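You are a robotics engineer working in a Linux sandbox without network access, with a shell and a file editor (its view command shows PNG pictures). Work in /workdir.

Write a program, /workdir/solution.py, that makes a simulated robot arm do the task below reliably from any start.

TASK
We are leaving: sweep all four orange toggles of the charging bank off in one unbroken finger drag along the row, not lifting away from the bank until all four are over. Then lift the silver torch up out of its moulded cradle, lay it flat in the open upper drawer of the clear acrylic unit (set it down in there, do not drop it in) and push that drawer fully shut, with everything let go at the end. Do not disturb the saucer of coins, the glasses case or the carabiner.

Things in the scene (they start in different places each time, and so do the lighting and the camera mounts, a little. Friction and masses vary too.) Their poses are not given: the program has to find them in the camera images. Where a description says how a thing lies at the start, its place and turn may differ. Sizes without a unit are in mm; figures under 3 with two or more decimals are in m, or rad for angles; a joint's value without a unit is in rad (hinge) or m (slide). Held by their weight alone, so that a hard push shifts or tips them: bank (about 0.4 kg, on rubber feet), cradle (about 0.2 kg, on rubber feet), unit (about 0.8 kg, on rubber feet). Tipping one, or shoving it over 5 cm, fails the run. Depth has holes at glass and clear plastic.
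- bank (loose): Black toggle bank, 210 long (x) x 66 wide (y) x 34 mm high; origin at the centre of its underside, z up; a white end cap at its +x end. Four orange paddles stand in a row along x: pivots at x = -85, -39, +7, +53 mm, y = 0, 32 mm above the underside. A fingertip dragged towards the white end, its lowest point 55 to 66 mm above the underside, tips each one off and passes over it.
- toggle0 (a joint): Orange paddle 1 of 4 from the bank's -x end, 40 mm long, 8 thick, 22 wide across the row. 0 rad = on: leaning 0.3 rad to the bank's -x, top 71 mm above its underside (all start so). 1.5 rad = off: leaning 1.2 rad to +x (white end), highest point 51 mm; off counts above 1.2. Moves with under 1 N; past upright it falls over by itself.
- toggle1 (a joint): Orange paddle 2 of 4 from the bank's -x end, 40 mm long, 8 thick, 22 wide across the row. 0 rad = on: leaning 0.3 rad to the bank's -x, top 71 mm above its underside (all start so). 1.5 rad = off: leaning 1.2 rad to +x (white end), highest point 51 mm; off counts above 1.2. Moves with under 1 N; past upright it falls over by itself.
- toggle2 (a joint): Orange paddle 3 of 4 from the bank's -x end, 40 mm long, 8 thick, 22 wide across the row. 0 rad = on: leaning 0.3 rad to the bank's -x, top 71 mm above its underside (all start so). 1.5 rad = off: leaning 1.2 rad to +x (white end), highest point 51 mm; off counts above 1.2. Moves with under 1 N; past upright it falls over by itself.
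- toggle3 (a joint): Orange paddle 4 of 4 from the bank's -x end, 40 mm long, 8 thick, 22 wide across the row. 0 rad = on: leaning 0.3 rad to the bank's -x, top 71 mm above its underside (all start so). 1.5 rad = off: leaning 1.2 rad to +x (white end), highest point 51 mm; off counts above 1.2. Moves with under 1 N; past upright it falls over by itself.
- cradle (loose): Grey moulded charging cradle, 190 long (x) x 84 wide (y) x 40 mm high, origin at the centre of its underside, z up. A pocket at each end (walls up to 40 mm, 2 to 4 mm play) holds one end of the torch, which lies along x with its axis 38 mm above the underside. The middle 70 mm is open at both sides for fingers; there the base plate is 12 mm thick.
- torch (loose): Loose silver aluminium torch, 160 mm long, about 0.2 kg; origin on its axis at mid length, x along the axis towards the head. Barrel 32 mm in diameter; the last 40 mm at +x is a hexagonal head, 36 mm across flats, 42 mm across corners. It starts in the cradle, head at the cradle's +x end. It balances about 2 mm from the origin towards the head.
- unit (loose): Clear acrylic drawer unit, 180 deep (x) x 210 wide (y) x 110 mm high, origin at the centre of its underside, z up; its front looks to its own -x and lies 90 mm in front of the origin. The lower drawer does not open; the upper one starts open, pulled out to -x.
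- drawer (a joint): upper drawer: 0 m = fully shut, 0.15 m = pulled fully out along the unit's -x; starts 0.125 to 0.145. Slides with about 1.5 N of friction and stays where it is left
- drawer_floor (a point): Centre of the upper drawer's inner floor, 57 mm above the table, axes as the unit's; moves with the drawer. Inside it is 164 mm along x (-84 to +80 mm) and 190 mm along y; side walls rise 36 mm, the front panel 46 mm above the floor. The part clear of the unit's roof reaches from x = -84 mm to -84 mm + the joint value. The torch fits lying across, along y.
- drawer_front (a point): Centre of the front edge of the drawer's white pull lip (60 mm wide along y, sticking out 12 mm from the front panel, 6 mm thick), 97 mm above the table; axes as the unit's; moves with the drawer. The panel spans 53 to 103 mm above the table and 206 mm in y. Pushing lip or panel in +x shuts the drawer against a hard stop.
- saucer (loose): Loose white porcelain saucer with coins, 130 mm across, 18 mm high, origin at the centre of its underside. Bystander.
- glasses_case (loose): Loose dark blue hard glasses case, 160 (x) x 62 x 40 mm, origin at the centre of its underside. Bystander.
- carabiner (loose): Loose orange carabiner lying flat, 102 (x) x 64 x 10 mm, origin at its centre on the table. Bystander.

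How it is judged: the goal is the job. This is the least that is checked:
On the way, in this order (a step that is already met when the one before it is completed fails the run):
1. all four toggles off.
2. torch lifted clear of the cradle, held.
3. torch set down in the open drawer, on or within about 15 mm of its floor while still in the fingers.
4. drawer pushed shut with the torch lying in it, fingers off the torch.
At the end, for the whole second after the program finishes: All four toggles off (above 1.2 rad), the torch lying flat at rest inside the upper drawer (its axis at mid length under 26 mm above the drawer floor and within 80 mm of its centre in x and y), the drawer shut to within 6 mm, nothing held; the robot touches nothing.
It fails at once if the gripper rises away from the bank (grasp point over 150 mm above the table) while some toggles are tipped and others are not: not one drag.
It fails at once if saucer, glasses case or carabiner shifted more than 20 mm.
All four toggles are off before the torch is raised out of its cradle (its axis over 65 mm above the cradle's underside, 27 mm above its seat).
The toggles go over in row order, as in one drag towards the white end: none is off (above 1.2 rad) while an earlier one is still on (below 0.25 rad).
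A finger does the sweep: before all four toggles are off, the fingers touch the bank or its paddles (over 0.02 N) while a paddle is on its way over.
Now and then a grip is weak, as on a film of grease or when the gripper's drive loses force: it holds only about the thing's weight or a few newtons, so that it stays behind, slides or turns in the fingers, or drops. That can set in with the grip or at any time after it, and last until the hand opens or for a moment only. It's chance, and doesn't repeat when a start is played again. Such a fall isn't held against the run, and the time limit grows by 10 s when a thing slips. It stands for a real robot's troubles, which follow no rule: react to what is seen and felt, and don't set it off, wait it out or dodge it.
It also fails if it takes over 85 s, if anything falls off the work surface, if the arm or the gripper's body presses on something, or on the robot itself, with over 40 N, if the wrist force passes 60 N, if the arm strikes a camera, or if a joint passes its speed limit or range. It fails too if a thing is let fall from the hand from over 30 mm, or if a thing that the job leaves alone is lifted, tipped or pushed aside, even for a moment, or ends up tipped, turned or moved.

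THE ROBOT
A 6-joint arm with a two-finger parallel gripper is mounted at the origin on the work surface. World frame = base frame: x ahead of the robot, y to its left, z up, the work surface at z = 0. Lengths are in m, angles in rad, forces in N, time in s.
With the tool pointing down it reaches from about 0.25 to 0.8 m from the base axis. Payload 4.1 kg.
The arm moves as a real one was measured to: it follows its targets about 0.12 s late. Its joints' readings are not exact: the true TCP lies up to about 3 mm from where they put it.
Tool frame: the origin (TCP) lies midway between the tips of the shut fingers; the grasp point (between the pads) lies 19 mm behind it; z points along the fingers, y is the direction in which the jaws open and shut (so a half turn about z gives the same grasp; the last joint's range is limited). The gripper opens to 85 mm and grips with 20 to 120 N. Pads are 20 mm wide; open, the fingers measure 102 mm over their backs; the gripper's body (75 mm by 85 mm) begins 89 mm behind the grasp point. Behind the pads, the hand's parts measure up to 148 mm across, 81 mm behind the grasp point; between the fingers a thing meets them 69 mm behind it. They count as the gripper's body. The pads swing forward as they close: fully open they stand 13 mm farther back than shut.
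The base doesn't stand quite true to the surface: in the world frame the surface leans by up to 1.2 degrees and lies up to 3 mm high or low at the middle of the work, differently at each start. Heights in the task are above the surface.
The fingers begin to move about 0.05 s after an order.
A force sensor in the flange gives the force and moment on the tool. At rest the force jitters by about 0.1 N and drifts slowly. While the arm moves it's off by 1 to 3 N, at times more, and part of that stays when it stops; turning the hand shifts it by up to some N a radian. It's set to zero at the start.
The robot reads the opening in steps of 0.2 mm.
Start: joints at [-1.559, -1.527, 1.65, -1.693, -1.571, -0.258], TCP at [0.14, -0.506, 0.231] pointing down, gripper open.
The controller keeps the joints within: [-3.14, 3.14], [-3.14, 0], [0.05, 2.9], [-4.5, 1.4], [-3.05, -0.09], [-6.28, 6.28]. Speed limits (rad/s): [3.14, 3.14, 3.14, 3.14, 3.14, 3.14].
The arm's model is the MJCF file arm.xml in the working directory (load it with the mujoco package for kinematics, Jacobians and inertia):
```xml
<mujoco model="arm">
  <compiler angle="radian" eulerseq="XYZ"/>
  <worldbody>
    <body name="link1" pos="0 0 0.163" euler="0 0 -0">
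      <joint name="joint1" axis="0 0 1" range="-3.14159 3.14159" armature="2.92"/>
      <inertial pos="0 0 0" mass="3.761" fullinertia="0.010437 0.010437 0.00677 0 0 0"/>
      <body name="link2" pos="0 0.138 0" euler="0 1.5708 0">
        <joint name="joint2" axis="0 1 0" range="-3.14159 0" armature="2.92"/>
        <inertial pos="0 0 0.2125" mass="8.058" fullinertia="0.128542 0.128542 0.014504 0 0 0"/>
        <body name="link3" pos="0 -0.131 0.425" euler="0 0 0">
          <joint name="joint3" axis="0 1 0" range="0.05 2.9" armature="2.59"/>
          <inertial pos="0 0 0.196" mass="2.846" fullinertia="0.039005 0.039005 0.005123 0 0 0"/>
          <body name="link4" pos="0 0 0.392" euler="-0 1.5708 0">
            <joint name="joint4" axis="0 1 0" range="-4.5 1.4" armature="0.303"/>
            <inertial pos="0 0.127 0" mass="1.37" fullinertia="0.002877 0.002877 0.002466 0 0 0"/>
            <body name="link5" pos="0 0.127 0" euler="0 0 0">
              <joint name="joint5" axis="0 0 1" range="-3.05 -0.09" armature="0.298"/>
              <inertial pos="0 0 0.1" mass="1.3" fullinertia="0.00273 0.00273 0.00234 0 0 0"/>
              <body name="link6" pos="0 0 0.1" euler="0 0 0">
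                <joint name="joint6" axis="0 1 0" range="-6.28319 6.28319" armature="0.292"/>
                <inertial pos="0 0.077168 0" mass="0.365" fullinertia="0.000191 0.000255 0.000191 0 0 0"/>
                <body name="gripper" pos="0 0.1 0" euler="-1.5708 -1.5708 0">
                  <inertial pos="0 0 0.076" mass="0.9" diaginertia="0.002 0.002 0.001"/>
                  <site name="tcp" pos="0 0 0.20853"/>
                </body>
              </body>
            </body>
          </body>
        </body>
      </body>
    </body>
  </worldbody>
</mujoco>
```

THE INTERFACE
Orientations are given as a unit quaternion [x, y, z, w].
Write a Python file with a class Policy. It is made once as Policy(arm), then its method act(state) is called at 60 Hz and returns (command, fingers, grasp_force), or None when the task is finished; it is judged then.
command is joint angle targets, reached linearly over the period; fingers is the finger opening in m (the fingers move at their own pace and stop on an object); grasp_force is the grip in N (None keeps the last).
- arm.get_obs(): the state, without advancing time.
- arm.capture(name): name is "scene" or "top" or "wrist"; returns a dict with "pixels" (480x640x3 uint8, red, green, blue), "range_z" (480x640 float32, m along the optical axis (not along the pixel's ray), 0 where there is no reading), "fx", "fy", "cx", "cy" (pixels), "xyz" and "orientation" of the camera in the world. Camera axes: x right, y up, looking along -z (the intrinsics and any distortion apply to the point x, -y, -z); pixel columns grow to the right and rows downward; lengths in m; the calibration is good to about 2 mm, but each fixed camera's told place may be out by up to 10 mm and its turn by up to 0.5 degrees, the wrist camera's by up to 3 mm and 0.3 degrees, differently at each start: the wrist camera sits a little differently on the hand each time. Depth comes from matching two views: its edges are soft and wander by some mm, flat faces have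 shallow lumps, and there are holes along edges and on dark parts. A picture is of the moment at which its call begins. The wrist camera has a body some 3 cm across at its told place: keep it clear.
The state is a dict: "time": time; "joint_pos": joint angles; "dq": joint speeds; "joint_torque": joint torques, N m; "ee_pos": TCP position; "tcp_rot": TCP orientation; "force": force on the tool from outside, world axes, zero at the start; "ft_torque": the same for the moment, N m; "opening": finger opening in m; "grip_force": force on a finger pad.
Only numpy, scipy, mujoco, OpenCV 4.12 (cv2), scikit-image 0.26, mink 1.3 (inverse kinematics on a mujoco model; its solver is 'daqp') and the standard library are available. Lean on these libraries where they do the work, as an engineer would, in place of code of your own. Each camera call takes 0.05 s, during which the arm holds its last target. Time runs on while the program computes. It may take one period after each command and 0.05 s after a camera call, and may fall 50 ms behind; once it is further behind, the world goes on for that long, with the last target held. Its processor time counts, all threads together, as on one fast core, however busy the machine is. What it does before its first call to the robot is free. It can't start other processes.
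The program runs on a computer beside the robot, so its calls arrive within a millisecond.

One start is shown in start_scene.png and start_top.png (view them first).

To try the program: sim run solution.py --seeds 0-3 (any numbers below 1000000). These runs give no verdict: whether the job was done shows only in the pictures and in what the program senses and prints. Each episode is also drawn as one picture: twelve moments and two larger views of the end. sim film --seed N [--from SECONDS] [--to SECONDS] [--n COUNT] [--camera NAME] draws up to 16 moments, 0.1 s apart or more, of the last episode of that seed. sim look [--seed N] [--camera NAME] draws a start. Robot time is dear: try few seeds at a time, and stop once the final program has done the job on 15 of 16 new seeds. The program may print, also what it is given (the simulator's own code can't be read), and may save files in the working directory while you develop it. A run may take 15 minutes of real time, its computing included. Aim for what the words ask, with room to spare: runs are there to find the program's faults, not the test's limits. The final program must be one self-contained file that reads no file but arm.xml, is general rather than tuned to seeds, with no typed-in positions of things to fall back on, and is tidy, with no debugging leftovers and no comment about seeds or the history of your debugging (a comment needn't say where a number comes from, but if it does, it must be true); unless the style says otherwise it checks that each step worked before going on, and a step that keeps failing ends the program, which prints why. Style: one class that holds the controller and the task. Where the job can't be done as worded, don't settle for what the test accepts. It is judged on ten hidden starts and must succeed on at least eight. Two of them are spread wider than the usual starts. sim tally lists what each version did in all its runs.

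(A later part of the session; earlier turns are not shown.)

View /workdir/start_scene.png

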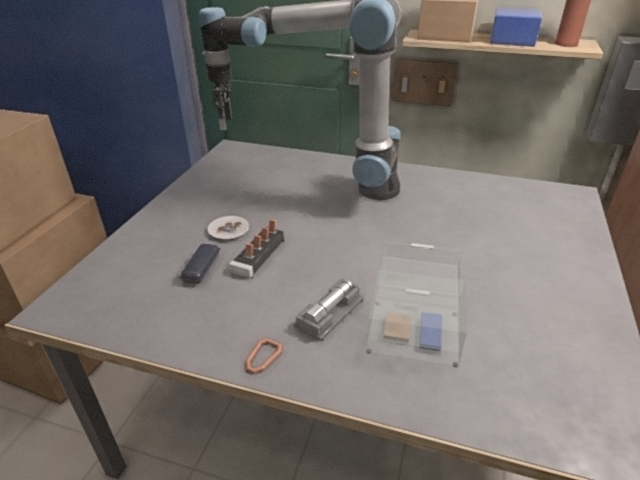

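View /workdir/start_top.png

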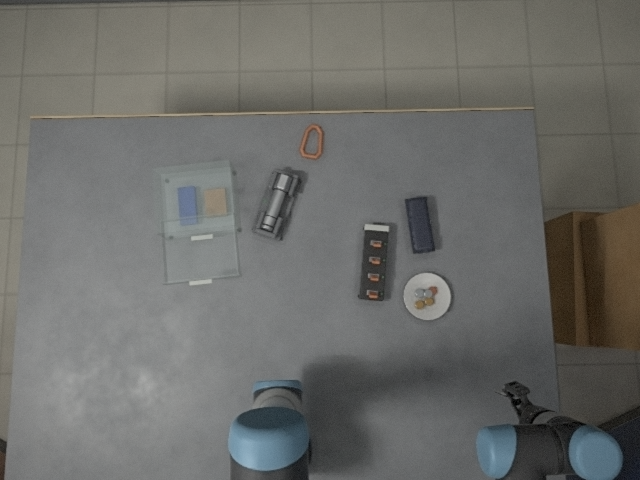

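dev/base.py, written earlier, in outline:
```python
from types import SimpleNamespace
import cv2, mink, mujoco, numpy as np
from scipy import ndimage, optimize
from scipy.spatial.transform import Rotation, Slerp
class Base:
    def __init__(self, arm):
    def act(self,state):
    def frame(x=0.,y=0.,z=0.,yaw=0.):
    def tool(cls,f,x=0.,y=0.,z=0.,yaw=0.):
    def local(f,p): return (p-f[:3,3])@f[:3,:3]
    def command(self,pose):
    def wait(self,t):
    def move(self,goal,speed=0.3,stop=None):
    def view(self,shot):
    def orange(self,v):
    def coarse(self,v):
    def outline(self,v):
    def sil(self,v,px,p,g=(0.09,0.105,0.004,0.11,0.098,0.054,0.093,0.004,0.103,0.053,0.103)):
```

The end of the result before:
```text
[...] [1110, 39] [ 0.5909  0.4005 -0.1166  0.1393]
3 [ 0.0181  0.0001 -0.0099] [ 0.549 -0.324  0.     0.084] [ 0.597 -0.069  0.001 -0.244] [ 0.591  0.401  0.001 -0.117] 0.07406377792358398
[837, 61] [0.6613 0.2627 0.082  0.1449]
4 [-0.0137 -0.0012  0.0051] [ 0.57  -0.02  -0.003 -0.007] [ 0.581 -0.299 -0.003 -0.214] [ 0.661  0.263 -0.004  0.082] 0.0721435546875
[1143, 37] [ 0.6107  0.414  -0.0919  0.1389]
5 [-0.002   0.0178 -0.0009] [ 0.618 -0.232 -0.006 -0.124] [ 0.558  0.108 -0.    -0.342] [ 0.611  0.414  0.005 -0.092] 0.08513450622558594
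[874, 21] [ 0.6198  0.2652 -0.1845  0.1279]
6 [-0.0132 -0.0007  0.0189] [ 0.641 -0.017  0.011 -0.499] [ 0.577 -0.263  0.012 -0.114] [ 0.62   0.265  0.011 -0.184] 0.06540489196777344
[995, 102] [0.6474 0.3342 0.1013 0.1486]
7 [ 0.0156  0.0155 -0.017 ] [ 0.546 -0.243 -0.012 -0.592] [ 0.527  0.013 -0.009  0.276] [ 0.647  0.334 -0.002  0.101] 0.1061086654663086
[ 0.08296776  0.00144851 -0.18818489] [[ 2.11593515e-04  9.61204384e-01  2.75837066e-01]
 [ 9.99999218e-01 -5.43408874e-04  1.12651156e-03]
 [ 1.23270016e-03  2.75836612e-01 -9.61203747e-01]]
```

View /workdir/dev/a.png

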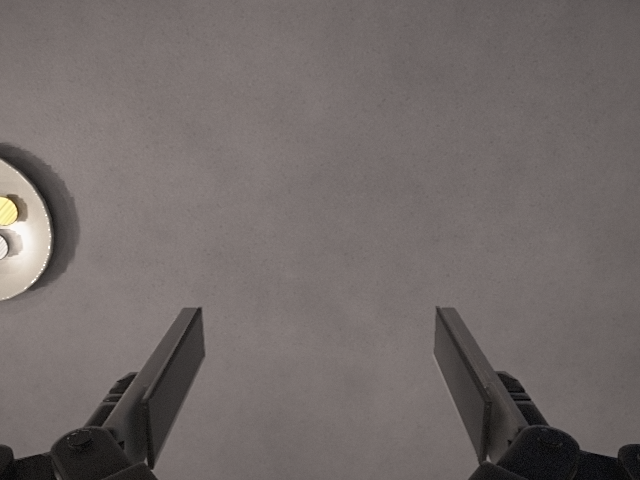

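```bash
cd /workdir; cat dev/base.py > dev/ex.py; cat >> dev/ex.py <<'E'
import pickle
class Policy(Base):
    def job(s):
        D={}
        D['top']=s.arm.capture('top'); v=s.view(D['top']); B,C=s.coarse(v); U,j=s.coarse_unit(v)
        tag=int(D['top']['xyz'][0]*1e6)
        def look(n,p):
            yield from s.move(p); yield from s.wait(0.4)
            D[n]=s.arm.capture('wrist'); D[n]['state']=s.state; v=s.view(D[n]); print(n,v.plane.round(4)); return v
        yield from look('torch',s.tool(C,z=0.16))
        v=yield from look('unit',s.tool(U,-0.07,0.02,0.27,-np.pi/2)); s.coarse_unit(v)
        v=yield from look('unit2',s.tool(U,-0.12,0.0,0.22,0))
        v=yield from look('bank',s.tool(B,z=0.16))
        P=v.points;o=P[s.orange(v)&v.valid&(P[...,2]>0.04)&(P[...,2]<0.09)]; o=(o@v.table[:3,:3].T+v.table[:3,3]); o=s.local(B,o); k=np.polyfit(o[:,0],o[:,1],1); print(k)
        c=(B@s.frame(0,k[1],0,k[0])); B=v.table@s.frame(c[0,3],c[1,3],0,np.arctan2(c[1,0],c[0,0]))
        s.fingers=0
        yield from s.move(s.tool(B,-0.15,0,0.1))
        yield from s.move(s.tool(B,-0.15,0,0.012)); yield from s.wait(0.3)
        D['shut']=s.arm.capture('wrist')
        f0=s.state['force'].copy(); log=[]
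        def stop():
            log.append([s.local(B,s.state['ee_pos'])[2]*1e3,*(s.state['force']-f0)]); return log[-1][3]>3
        yield from s.move(s.tool(B,-0.15,0,-0.008),0.008,stop)
        g=s.move(s.tool(B,-0.15,0,0.06))
        n=len(log)
        for _ in g: stop(); yield
        print(np.round(log[n-8:n+16:2],1))
        log=[];f0=s.state['force'].copy()
        for _ in s.move(s.tool(B,0.09,0,0.06),0.07): stop(); yield
        print(np.round(log[::12],1))
        s.fingers=0.085
        yield from look('after',s.tool(B,z=0.16))
        pickle.dump(D,open(f'/workdir/dev/e_{tag}.pkl','wb'))
E
sim run dev/ex.py --seeds 0-2; ls pics dev
```

```text
seed 0: ran (17.81 s, 0.07 s of it while the program computed)
  peaks (forces smoothed over 0.04 s; joint_speed as a share of its limit): {'wrist_N': 22.2, 'joint_speed': 0.83}
  printed:
    [1192, 37] [0.5895 0.4307 0.0524 0.1379]
    torch [-0.0011  0.0145  0.0057]
    unit [0.0076 0.012  0.0004]
    [12802, 3822] [0.582  0.4293 0.0659 0.138 ]
    unit2 [0.0005 0.0166 0.0021]
    bank [0.0033 0.0146 0.0023]
    [ 0.00119219 -0.00940933]
    [[  0.9  -0.5   0.2  -0.9]
     [  0.7  -0.5   0.2  -0.6]
     [  0.4  -0.5   0.2  -0.4]
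     [  0.1  -0.6   0.2  -0.1]
     [ -0.   -3.9   0.4  11.1]
     [ -0.1 -10.3  -0.4  22.2]
     [ -0.1 -11.8  -0.8  25. ]
     [  0.   -4.6  -0.5   6.9]
     [  0.6  -0.4   0.   -1.2]
     [  2.5  -0.7  -0.1  -1.8]
     [  5.9  -0.5   0.   -2.9]
     [ 11.   -1.2  -0.2  -1.7]]
    [[49.5  0.   0.   0. ]
     [59.7 -0.4  0.8 -0.8]
     [60.  -0.7  1.2 -1.3]
     [60.  -0.2  1.2 -0.8]
     [60.   0.   1.7 -0.8]
     [60.   0.3  0.4 -0.6]
     [60.  -0.1  0.6 -0.8]
     [60.1 -0.2  1.1 -1. ]
     [60.1 -0.4  1.3 -0.9]
     [60.1 -1.1  0.6 -0.5]
     [60.1 -0.6  0.8 -0.3]
     [60.   0.2  1.  -0.5]
     [60.   0.2  0.7 -0.9]
     [60.   0.2  0.5 -0.6]
     [60.   0.3  1.1 -0.2]
     [60.  -0.5  0.8 -0.8]
     [60.  -0.3  0.6 -0.8]
     [60.  -0.1  0.5 -0.7]]
    after [0.0034 0.0145 0.0022]
seed 1: ran (18.97 s, 0.1 s of it while the program computed)
  peaks (forces smoothed over 0.04 s; joint_speed as a share of its limit): {'wrist_N': 18.7, 'joint_speed': 0.8}
  printed:
    [1073, 50] [ 0.6303  0.3895 -0.1606  0.1379]
    torch [-0.0155  0.0005  0.008 ]
    unit [-0.0116 -0.0004  0.0056]
    [15827, 5313] [ 0.645   0.3763 -0.1533  0.1363]
    unit2 [-0.015   0.0015  0.0069]
    bank [-0.0169 -0.001   0.0091]
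    [ 0.01877815 -0.01039061]
    [[ 1.7 -0.4  0.2  1.1]
     [ 1.5 -0.3  0.2  0.7]
     [ 1.2 -0.4  0.2  1. ]
     [ 0.9 -0.4 -0.   0.8]
     [ 0.8 -3.6  1.6 10. ]
     [ 0.8 -6.7  5.3 18.8]
     [ 0.8 -7.3  6.1 21.1]
     [ 0.9 -2.6  3.   6. ]
     [ 1.4  0.1 -0.1 -1.1]
     [ 3.2 -0.1  0.  -1.2]
     [ 6.6 -0.1  0.2 -1.1]
     [11.6  0.4 -1.1 -1.8]]
    [[49.7  0.   0.   0. ]
     [59.7  0.5 -0.7 -2.1]
     [60.   0.  -0.9 -2.4]
     [60.   0.2 -0.6 -2.9]
     [60.  -0.8 -0.5 -2.5]
     [60.   0.1 -0.8 -1.4]
     [60.1 -0.8 -0.7 -2.4]
     [60.1 -1.1 -0.7 -2.4]
     [60.1 -0.2 -0.6 -2.8]
     [60.1 -0.5 -1.4 -2.2]
     [60.1 -0.4 -1.  -2.6]
     [60.   0.1 -1.5 -2. ]
     [60.  -0.4 -0.7 -2.8]
     [60.  -0.  -0.2 -3.4]
     [60.1 -0.3 -0.9 -2. ]
     [60.  -0.1 -0.3 -2.1]
     [60.  -0.3 -1.2 -2.4]
     [60.  -0.6 -0.8 -2.4]]
    after [-0.0172 -0.001   0.0092]
seed 2: ran (17.56 s, 0.19 s of it while the program computed)
  peaks (forces smoothed over 0.04 s; joint_speed as a share of its limit): {'wrist_N': 20.75, 'joint_speed': 0.65}
  printed:
    [1015, 45] [0.588  0.3508 0.0855 0.1435]
    torch [ 0.0042  0.0104 -0.0028]
    unit [ 0.0048  0.0132 -0.0025]
    [73950, 69179] [0.5792 0.3544 0.1027 0.141 ]
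    unit2 [ 0.006   0.0125 -0.0029]
    bank [ 0.0052  0.0115 -0.0027]
    [-0.00875954 -0.00557363]
    [[  2.4   0.2  -0.3   0.4]
     [  2.1   0.   -0.    0.4]
     [  1.8  -0.1   0.1   0.7]
     [  1.6  -0.3  -0.3   0.4]
     [  1.5  -3.4   0.1  11. ]
     [  1.4  -9.7  -0.3  20.9]
     [  1.4 -11.1  -0.2  23.5]
     [  1.5  -3.8  -0.9   5.4]
     [  2.1  -0.2  -0.6  -0.9]
     [  3.8  -0.2   0.   -1.8]
     [  7.2  -0.2  -0.5  -1.8]
     [ 12.2   0.4  -0.2  -2.2]]
    [[49.7  0.   0.   0. ]
     [59.7 -0.7 -0.6 -1.8]
     [60.  -0.8 -0.4 -2.4]
     [60.  -0.8 -0.1 -1.9]
     [60.  -1.1 -0.6 -1.9]
     [60.  -1.  -0.9 -1.5]
     [60.1 -0.3 -0.6 -1.7]
     [60.1 -0.6 -0.6 -2. ]
     [60.1 -1.  -0.5 -1.9]
     [60.1 -0.7 -0.5 -2.1]
     [60.1 -0.8 -1.1 -2. ]
     [60.  -0.7  0.2 -1.8]
     [60.   0.2 -0.9 -1.1]
     [60.  -0.7 -1.1 -1.8]
     [60.  -0.7 -0.3 -2.2]
     [60.  -0.9 -0.5 -2.1]
     [60.  -1.  -0.6 -2. ]
     [60.  -1.3 -0.1 -1.8]]
    after [ 0.0052  0.0115 -0.0027]
seed 0 drawn, picture: /workdir/pics/film_11_0.png
seed 1 drawn, picture: /workdir/pics/film_11_1.png
seed 2 drawn, picture: /workdir/pics/film_11_2.png
3 run
dev:
a.png
b.png
base.py
c.png
e_369674.pkl
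e_381592.pkl
e_383397.pkl
ex.py
grab.py
s0.pkl
s1.pkl
s2.pkl
s3.pkl
s4.pkl
s5.pkl
s6.pkl
s7.pkl
t1.py
v.py

pics:
film_11_0.png
film_11_1.png
film_11_2.png
```

```bash
cd /workdir; mv dev/e_383397.pkl dev/e0.pkl; mv dev/e_381592.pkl dev/e1.pkl; mv dev/e_369674.pkl dev/e2.pkl
cat > dev/t2.py <<'E'
import sys;sys.path.insert(0,'dev')
from base import *
import pickle
b=Base(None)
for i,fn in ((0,'a'),(2,'b')):
    d=pickle.load(open(f'dev/e{i}.pkl','rb'));X=[]
    for n in ('torch','unit','unit2','bank','after','shut'):
        v=b.view(d[n]);h=cv2.applyColorMap(np.clip((v.points[...,2]+.01)/.11*255,0,255).astype('u1'),cv2.COLORMAP_TURBO);h[v.hole]=0
        X.append(np.vstack([d[n]['pixels'][...,::-1],h]))
    cv2.imwrite(f'dev/{fn}.png',np.vstack([np.hstack(X[:3]),np.hstack(X[3:])]))
E
python dev/t2.py
```

View /workdir/dev/a.png

View /workdir/dev/b.png

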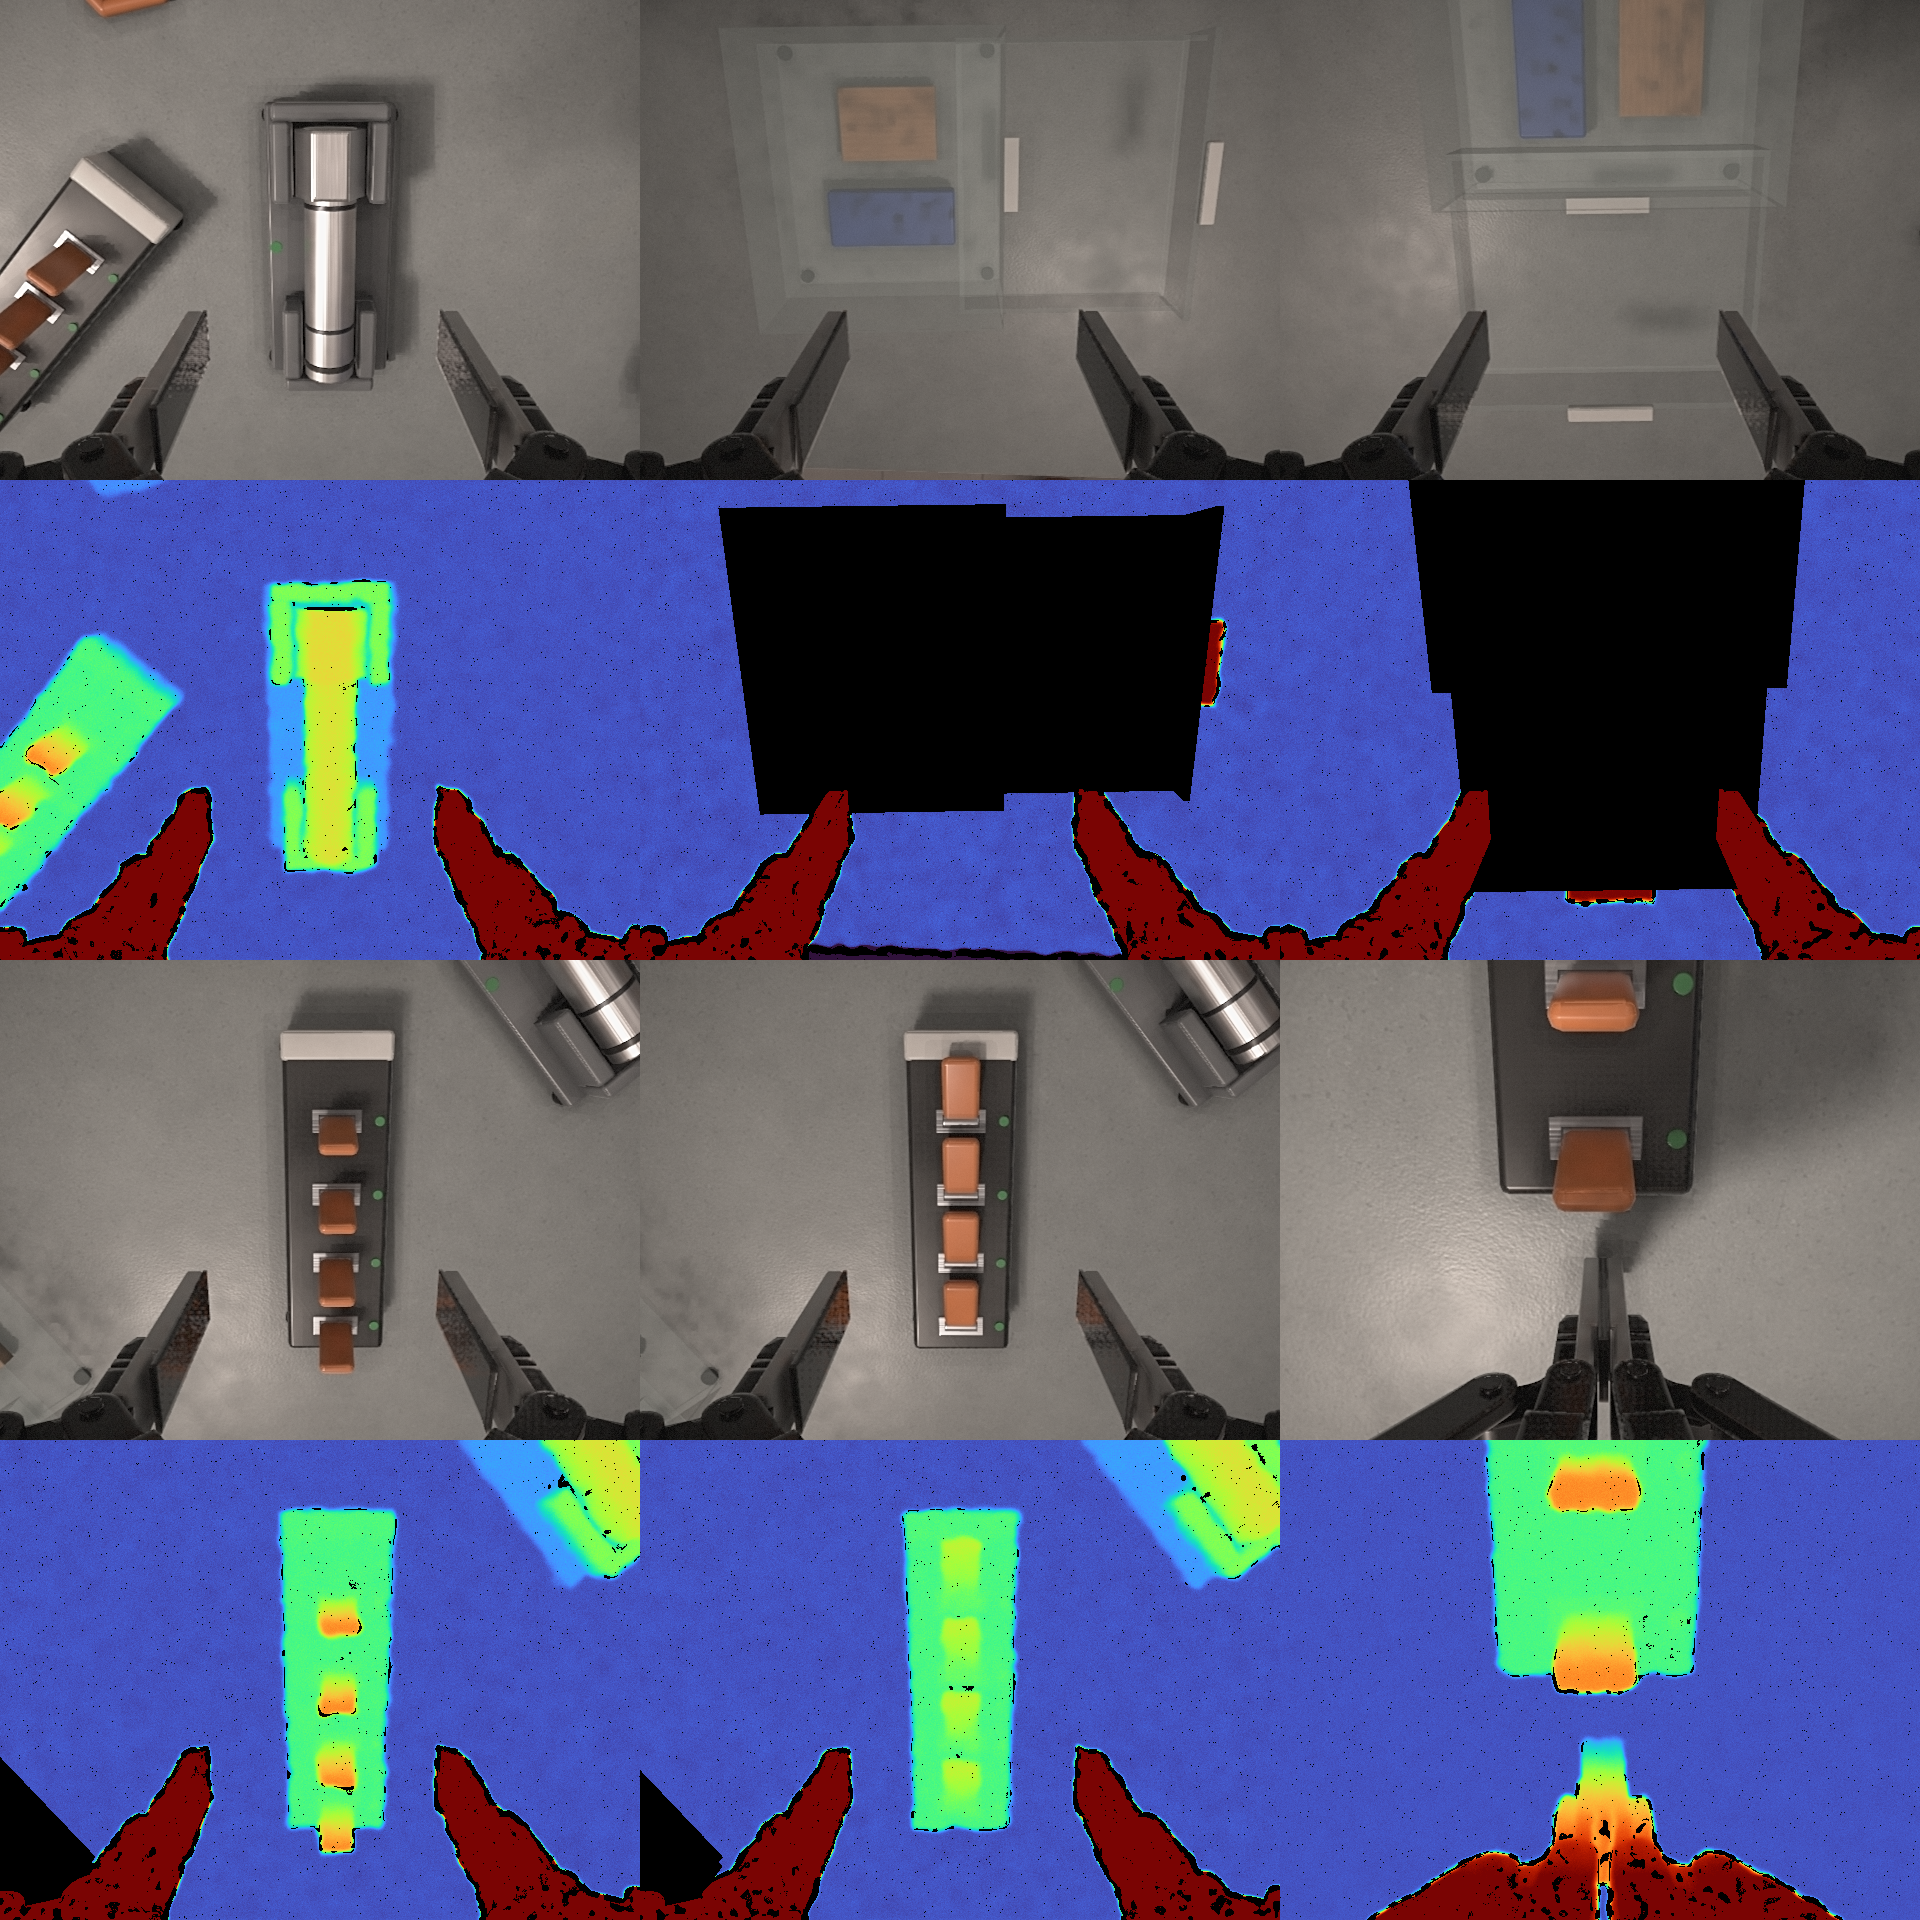

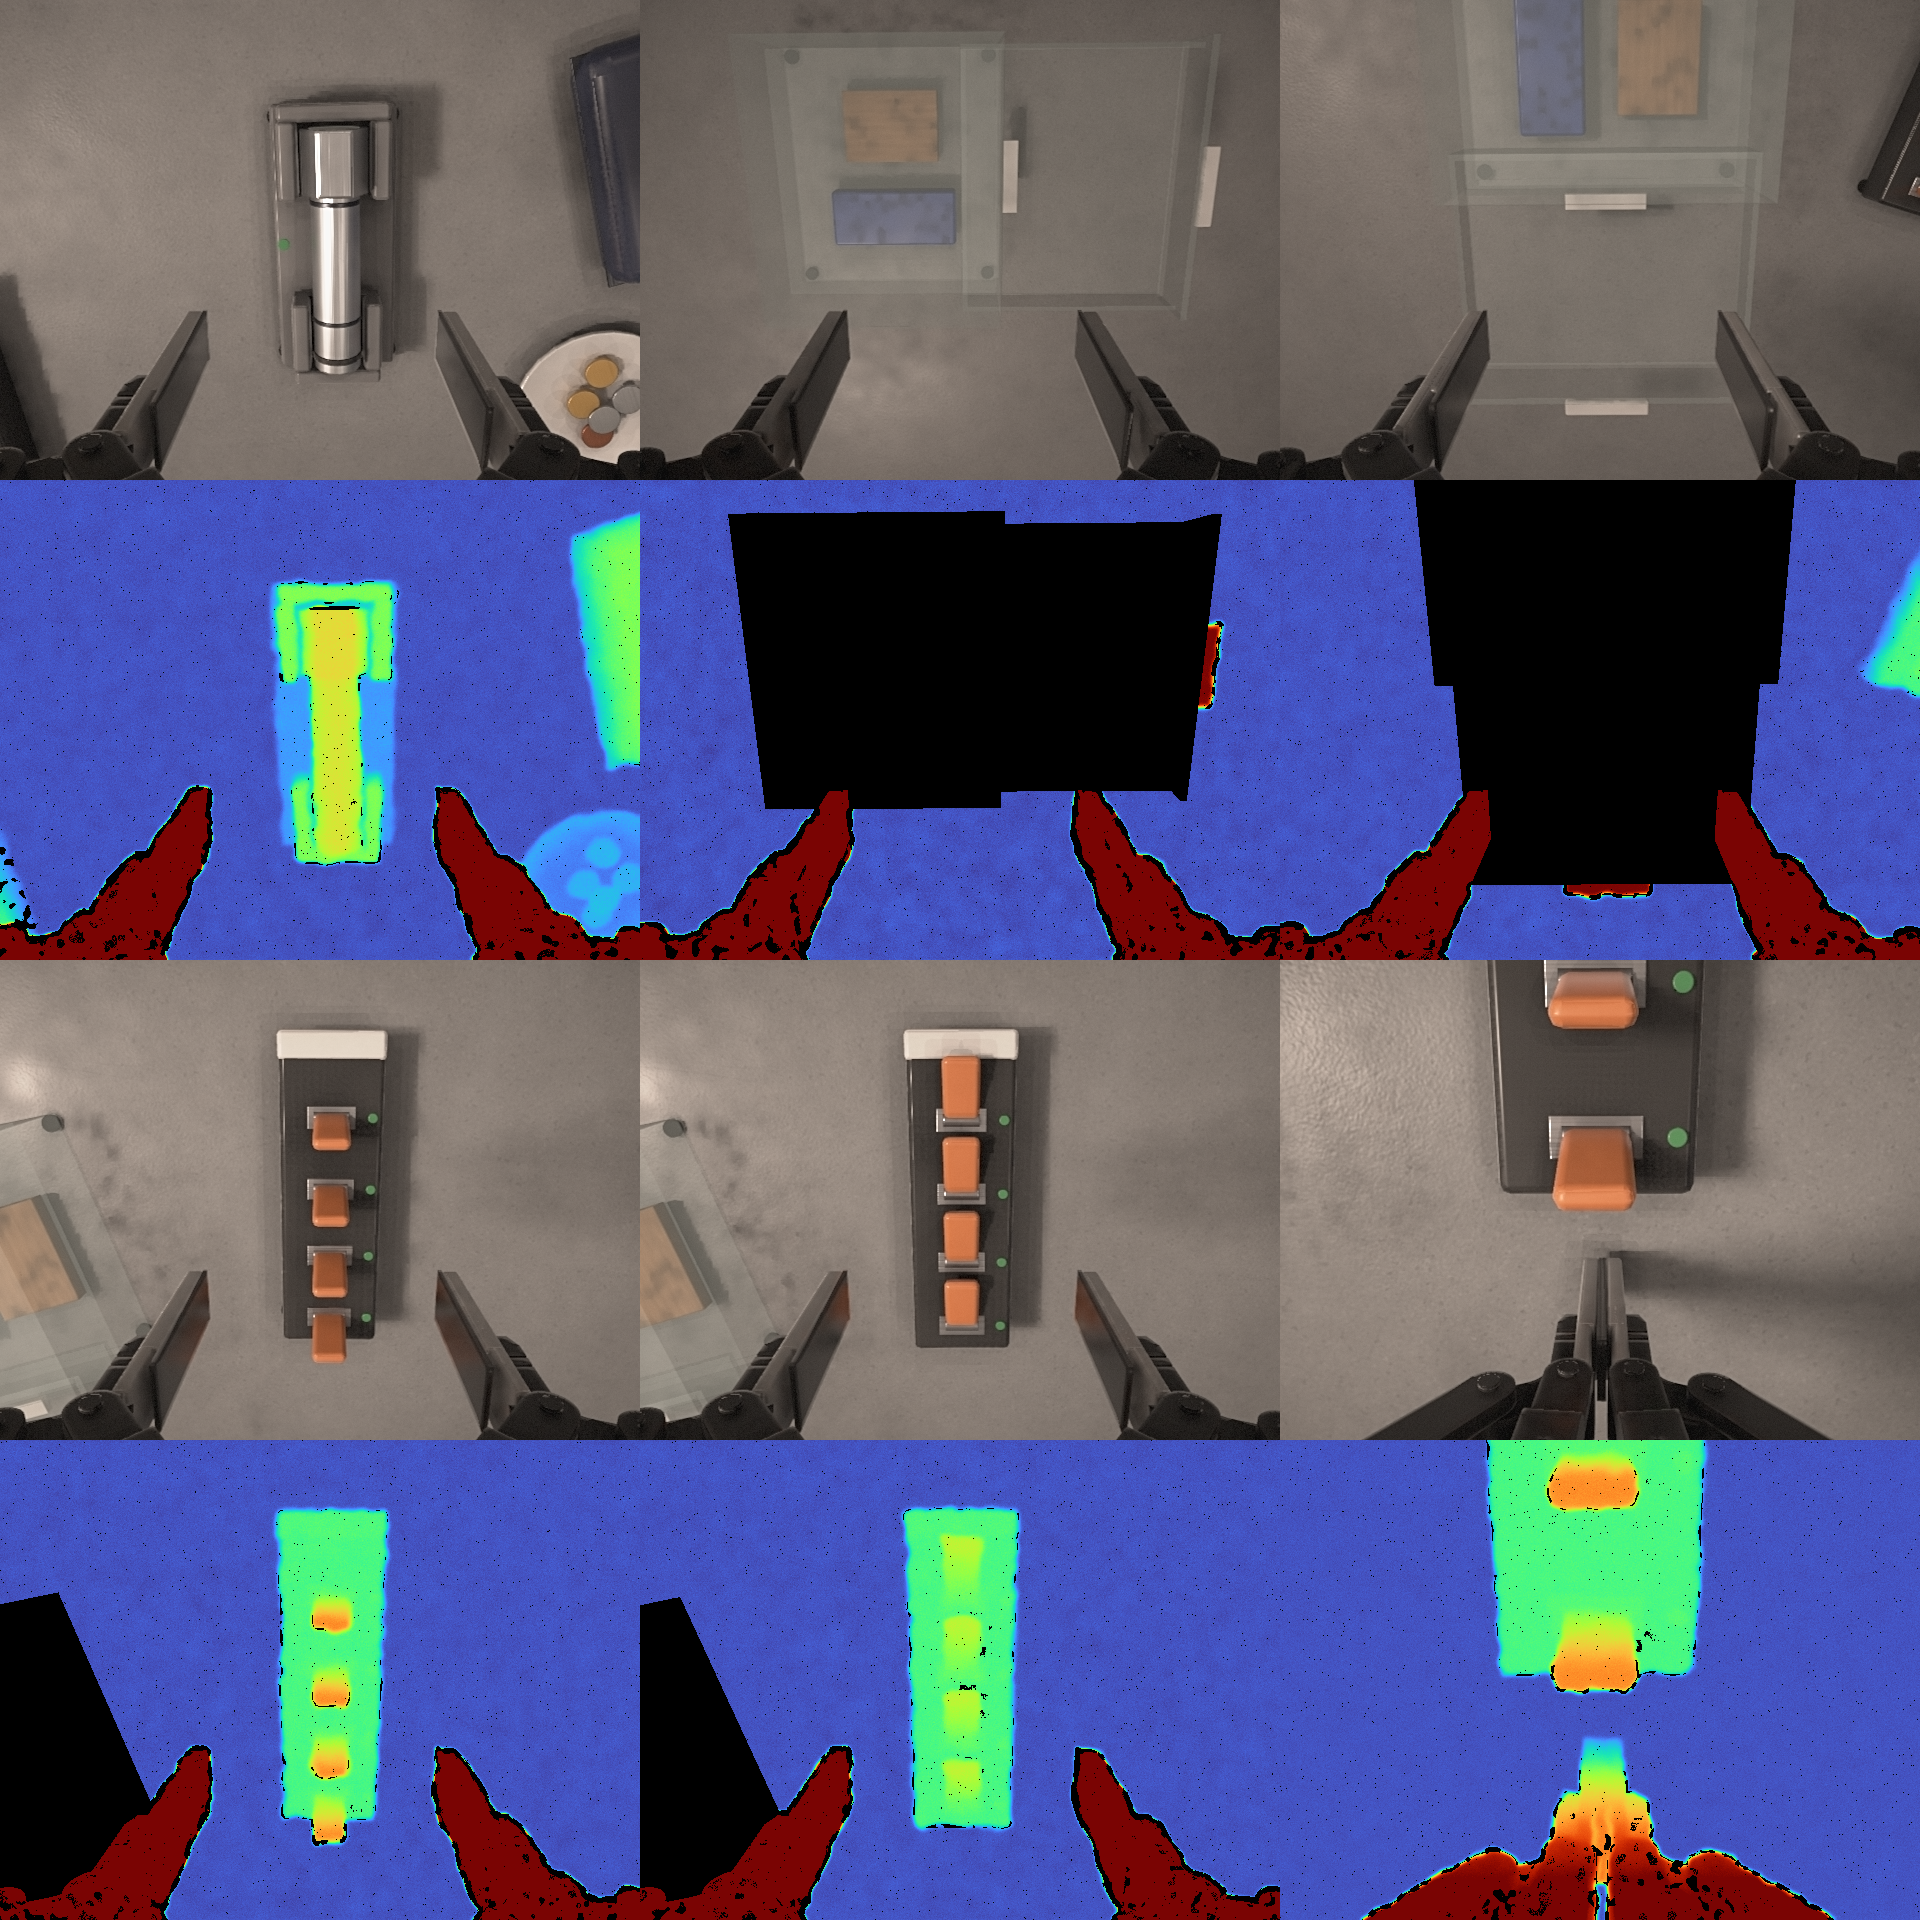

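```bash
cd /workdir; cat > dev/t3.py <<'E'
import sys;sys.path.insert(0,'dev')
from base import *
import pickle
np.set_printoptions(suppress=True,precision=4,linewidth=150)
b=Base(None);V=[];X=[]
for i in range(3):
    d=pickle.load(open(f'dev/e{i}.pkl','rb'));U,j=b.coarse_unit(b.view(d['top']))
    d['scene']=pickle.load(open(f'dev/s{i}.pkl','rb'))['scene']
    for n in ('unit','unit2','top','scene'):
        v=b.view(d[n]);m,_=b.outline(v)
        e=m&ndimage.binary_dilation(v.valid&(abs(v.points[...,2])<0.012))&~ndimage.binary_dilation(~v.hole&(v.points[...,2]>0.05),iterations=10)
        V.append((v,np.argwhere(e)[:,::-1].astype(float)));X+=[U[0,3],U[1,3],np.arctan2(U[1,0],U[0,0]),j]
g0=np.array((0.09,0.105,0.004,0.11,0.098,0.054,0.093,0.004,0.103,0.053,0.103))
def r(p): return np.concatenate([b.sil(v,px,p[11+4*k:15+4*k],p[:11]) for k,(v,px) in enumerate(V)])
f=optimize.least_squares(r,np.r_[g0,X],loss='soft_l1',x_scale='jac');print(f.x[:11],f.x[11:].reshape(-1,4),np.median(abs(f.fun)),sep='\n')
for i in range(3):
    d=pickle.load(open(f'dev/e{i}.pkl','rb'));B,C=b.coarse(b.view(d['top']));v=b.view(d['torch']);L=b.local(np.linalg.inv(v.table)@C,v.points[v.valid])
    L=L[(abs(L[:,0])<.11)&(abs(L[:,1])<.06)&(L[:,2]<.07)];y0=np.median(L[L[:,2]>.047,1])
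    print('x',np.array([np.median(L[(abs(L[:,0]-x)<.002)&(abs(L[:,1]-y0)<.005),2]) for x in np.arange(-.1,.1,.005)]).round(4)*1e3)
    print('y',np.array([np.median(L[(abs(L[:,0])<.01)&(abs(L[:,1]-y0-y)<.001),2]) for y in np.arange(-.022,.023,.002)]).round(4)*1e3)
E
python dev/t3.py 2>/dev/null
```

```text
[1192, 37] [0.5895 0.4307 0.0524 0.1379]
[1073, 50] [ 0.6303  0.3895 -0.1606  0.1379]
[1015, 45] [0.588  0.3508 0.0855 0.1435]
[0.0904 0.1054 0.0015 0.1104 0.0993 0.0557 0.0934 0.0048 0.1034 0.0552 0.1043]
[[ 0.5815  0.4295  0.0663  0.1361]
 [ 0.579   0.4274  0.0665  0.1361]
 [ 0.5891  0.4307  0.0551  0.1368]
 [ 0.5694  0.4316  0.0567  0.1376]
 [ 0.6444  0.3765 -0.1525  0.1344]
 [ 0.6398  0.3776 -0.1519  0.1341]
 [ 0.6299  0.3896 -0.1593  0.137 ]
 [ 0.6387  0.3727 -0.1575  0.1352]
 [ 0.5791  0.3518  0.0938  0.1392]
 [ 0.5781  0.348   0.0941  0.1393]
 [ 0.5875  0.3507  0.087   0.1415]
 [ 0.5715  0.3596  0.091   0.1394]]
0.24752067338744155
x [46.5 53.  54.6 55.1 54.2 54.2 54.6 54.4 54.4 54.5 54.6 54.8 54.8 54.7 54.5 54.5 54.3 54.4 54.7 54.9 54.8 54.7 54.8 54.8 55.2 57.1 57.5 57.2 57.5
 57.3 57.3 57.2 57.2 52.8 38.2 41.1 15.1  0.6  0.6  0.7]
y [13.4 16.  24.4 36.8 46.  49.8 52.  53.4 54.2 54.6 55.1 55.2 54.7 54.3 53.6 52.7 51.2 49.6 44.9 34.  17.3 13.5 13.5]
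x [24.3 30.2 37.4 42.3 46.  52.2 56.  56.6 56.  56.2 56.6 56.4 56.5 55.9 55.8 56.  56.3 56.3 56.5 56.8 56.8 56.7 56.5 56.4 56.6 56.9 56.6 56.5 56.7
 57.9 59.6 59.6 59.5 59.3 59.5 59.4 59.4 56.3 36.9 43.6]
y [15.4 19.5 28.7 40.8 48.8 52.1 53.8 55.1 56.1 56.5 57.1 57.1 56.6 56.2 55.6 54.6 53.  49.7 40.6 21.5 15.7 15.1 14.8]
x [ 35.6  40.3  42.7  43.6  43.3  43.2  43.   42.9  43.4  43.1  43.   43.4  43.1  42.9  42.8  42.8  43.   42.7  42.8  43.1  43.1  42.8  42.6  42.5
  43.1  45.4  46.1  45.8  45.5  45.4  45.9  46.   45.7  44.3  28.   29.6  -2.2 -10.5 -10.6 -11. ]
y [ 1.2  1.6  2.4 10.1 23.3 34.1 38.7 40.3 41.9 42.5 42.7 43.3 43.2 42.9 42.2 42.1 40.9 39.8 37.9 32.2 18.7  7.2  2.3]
```

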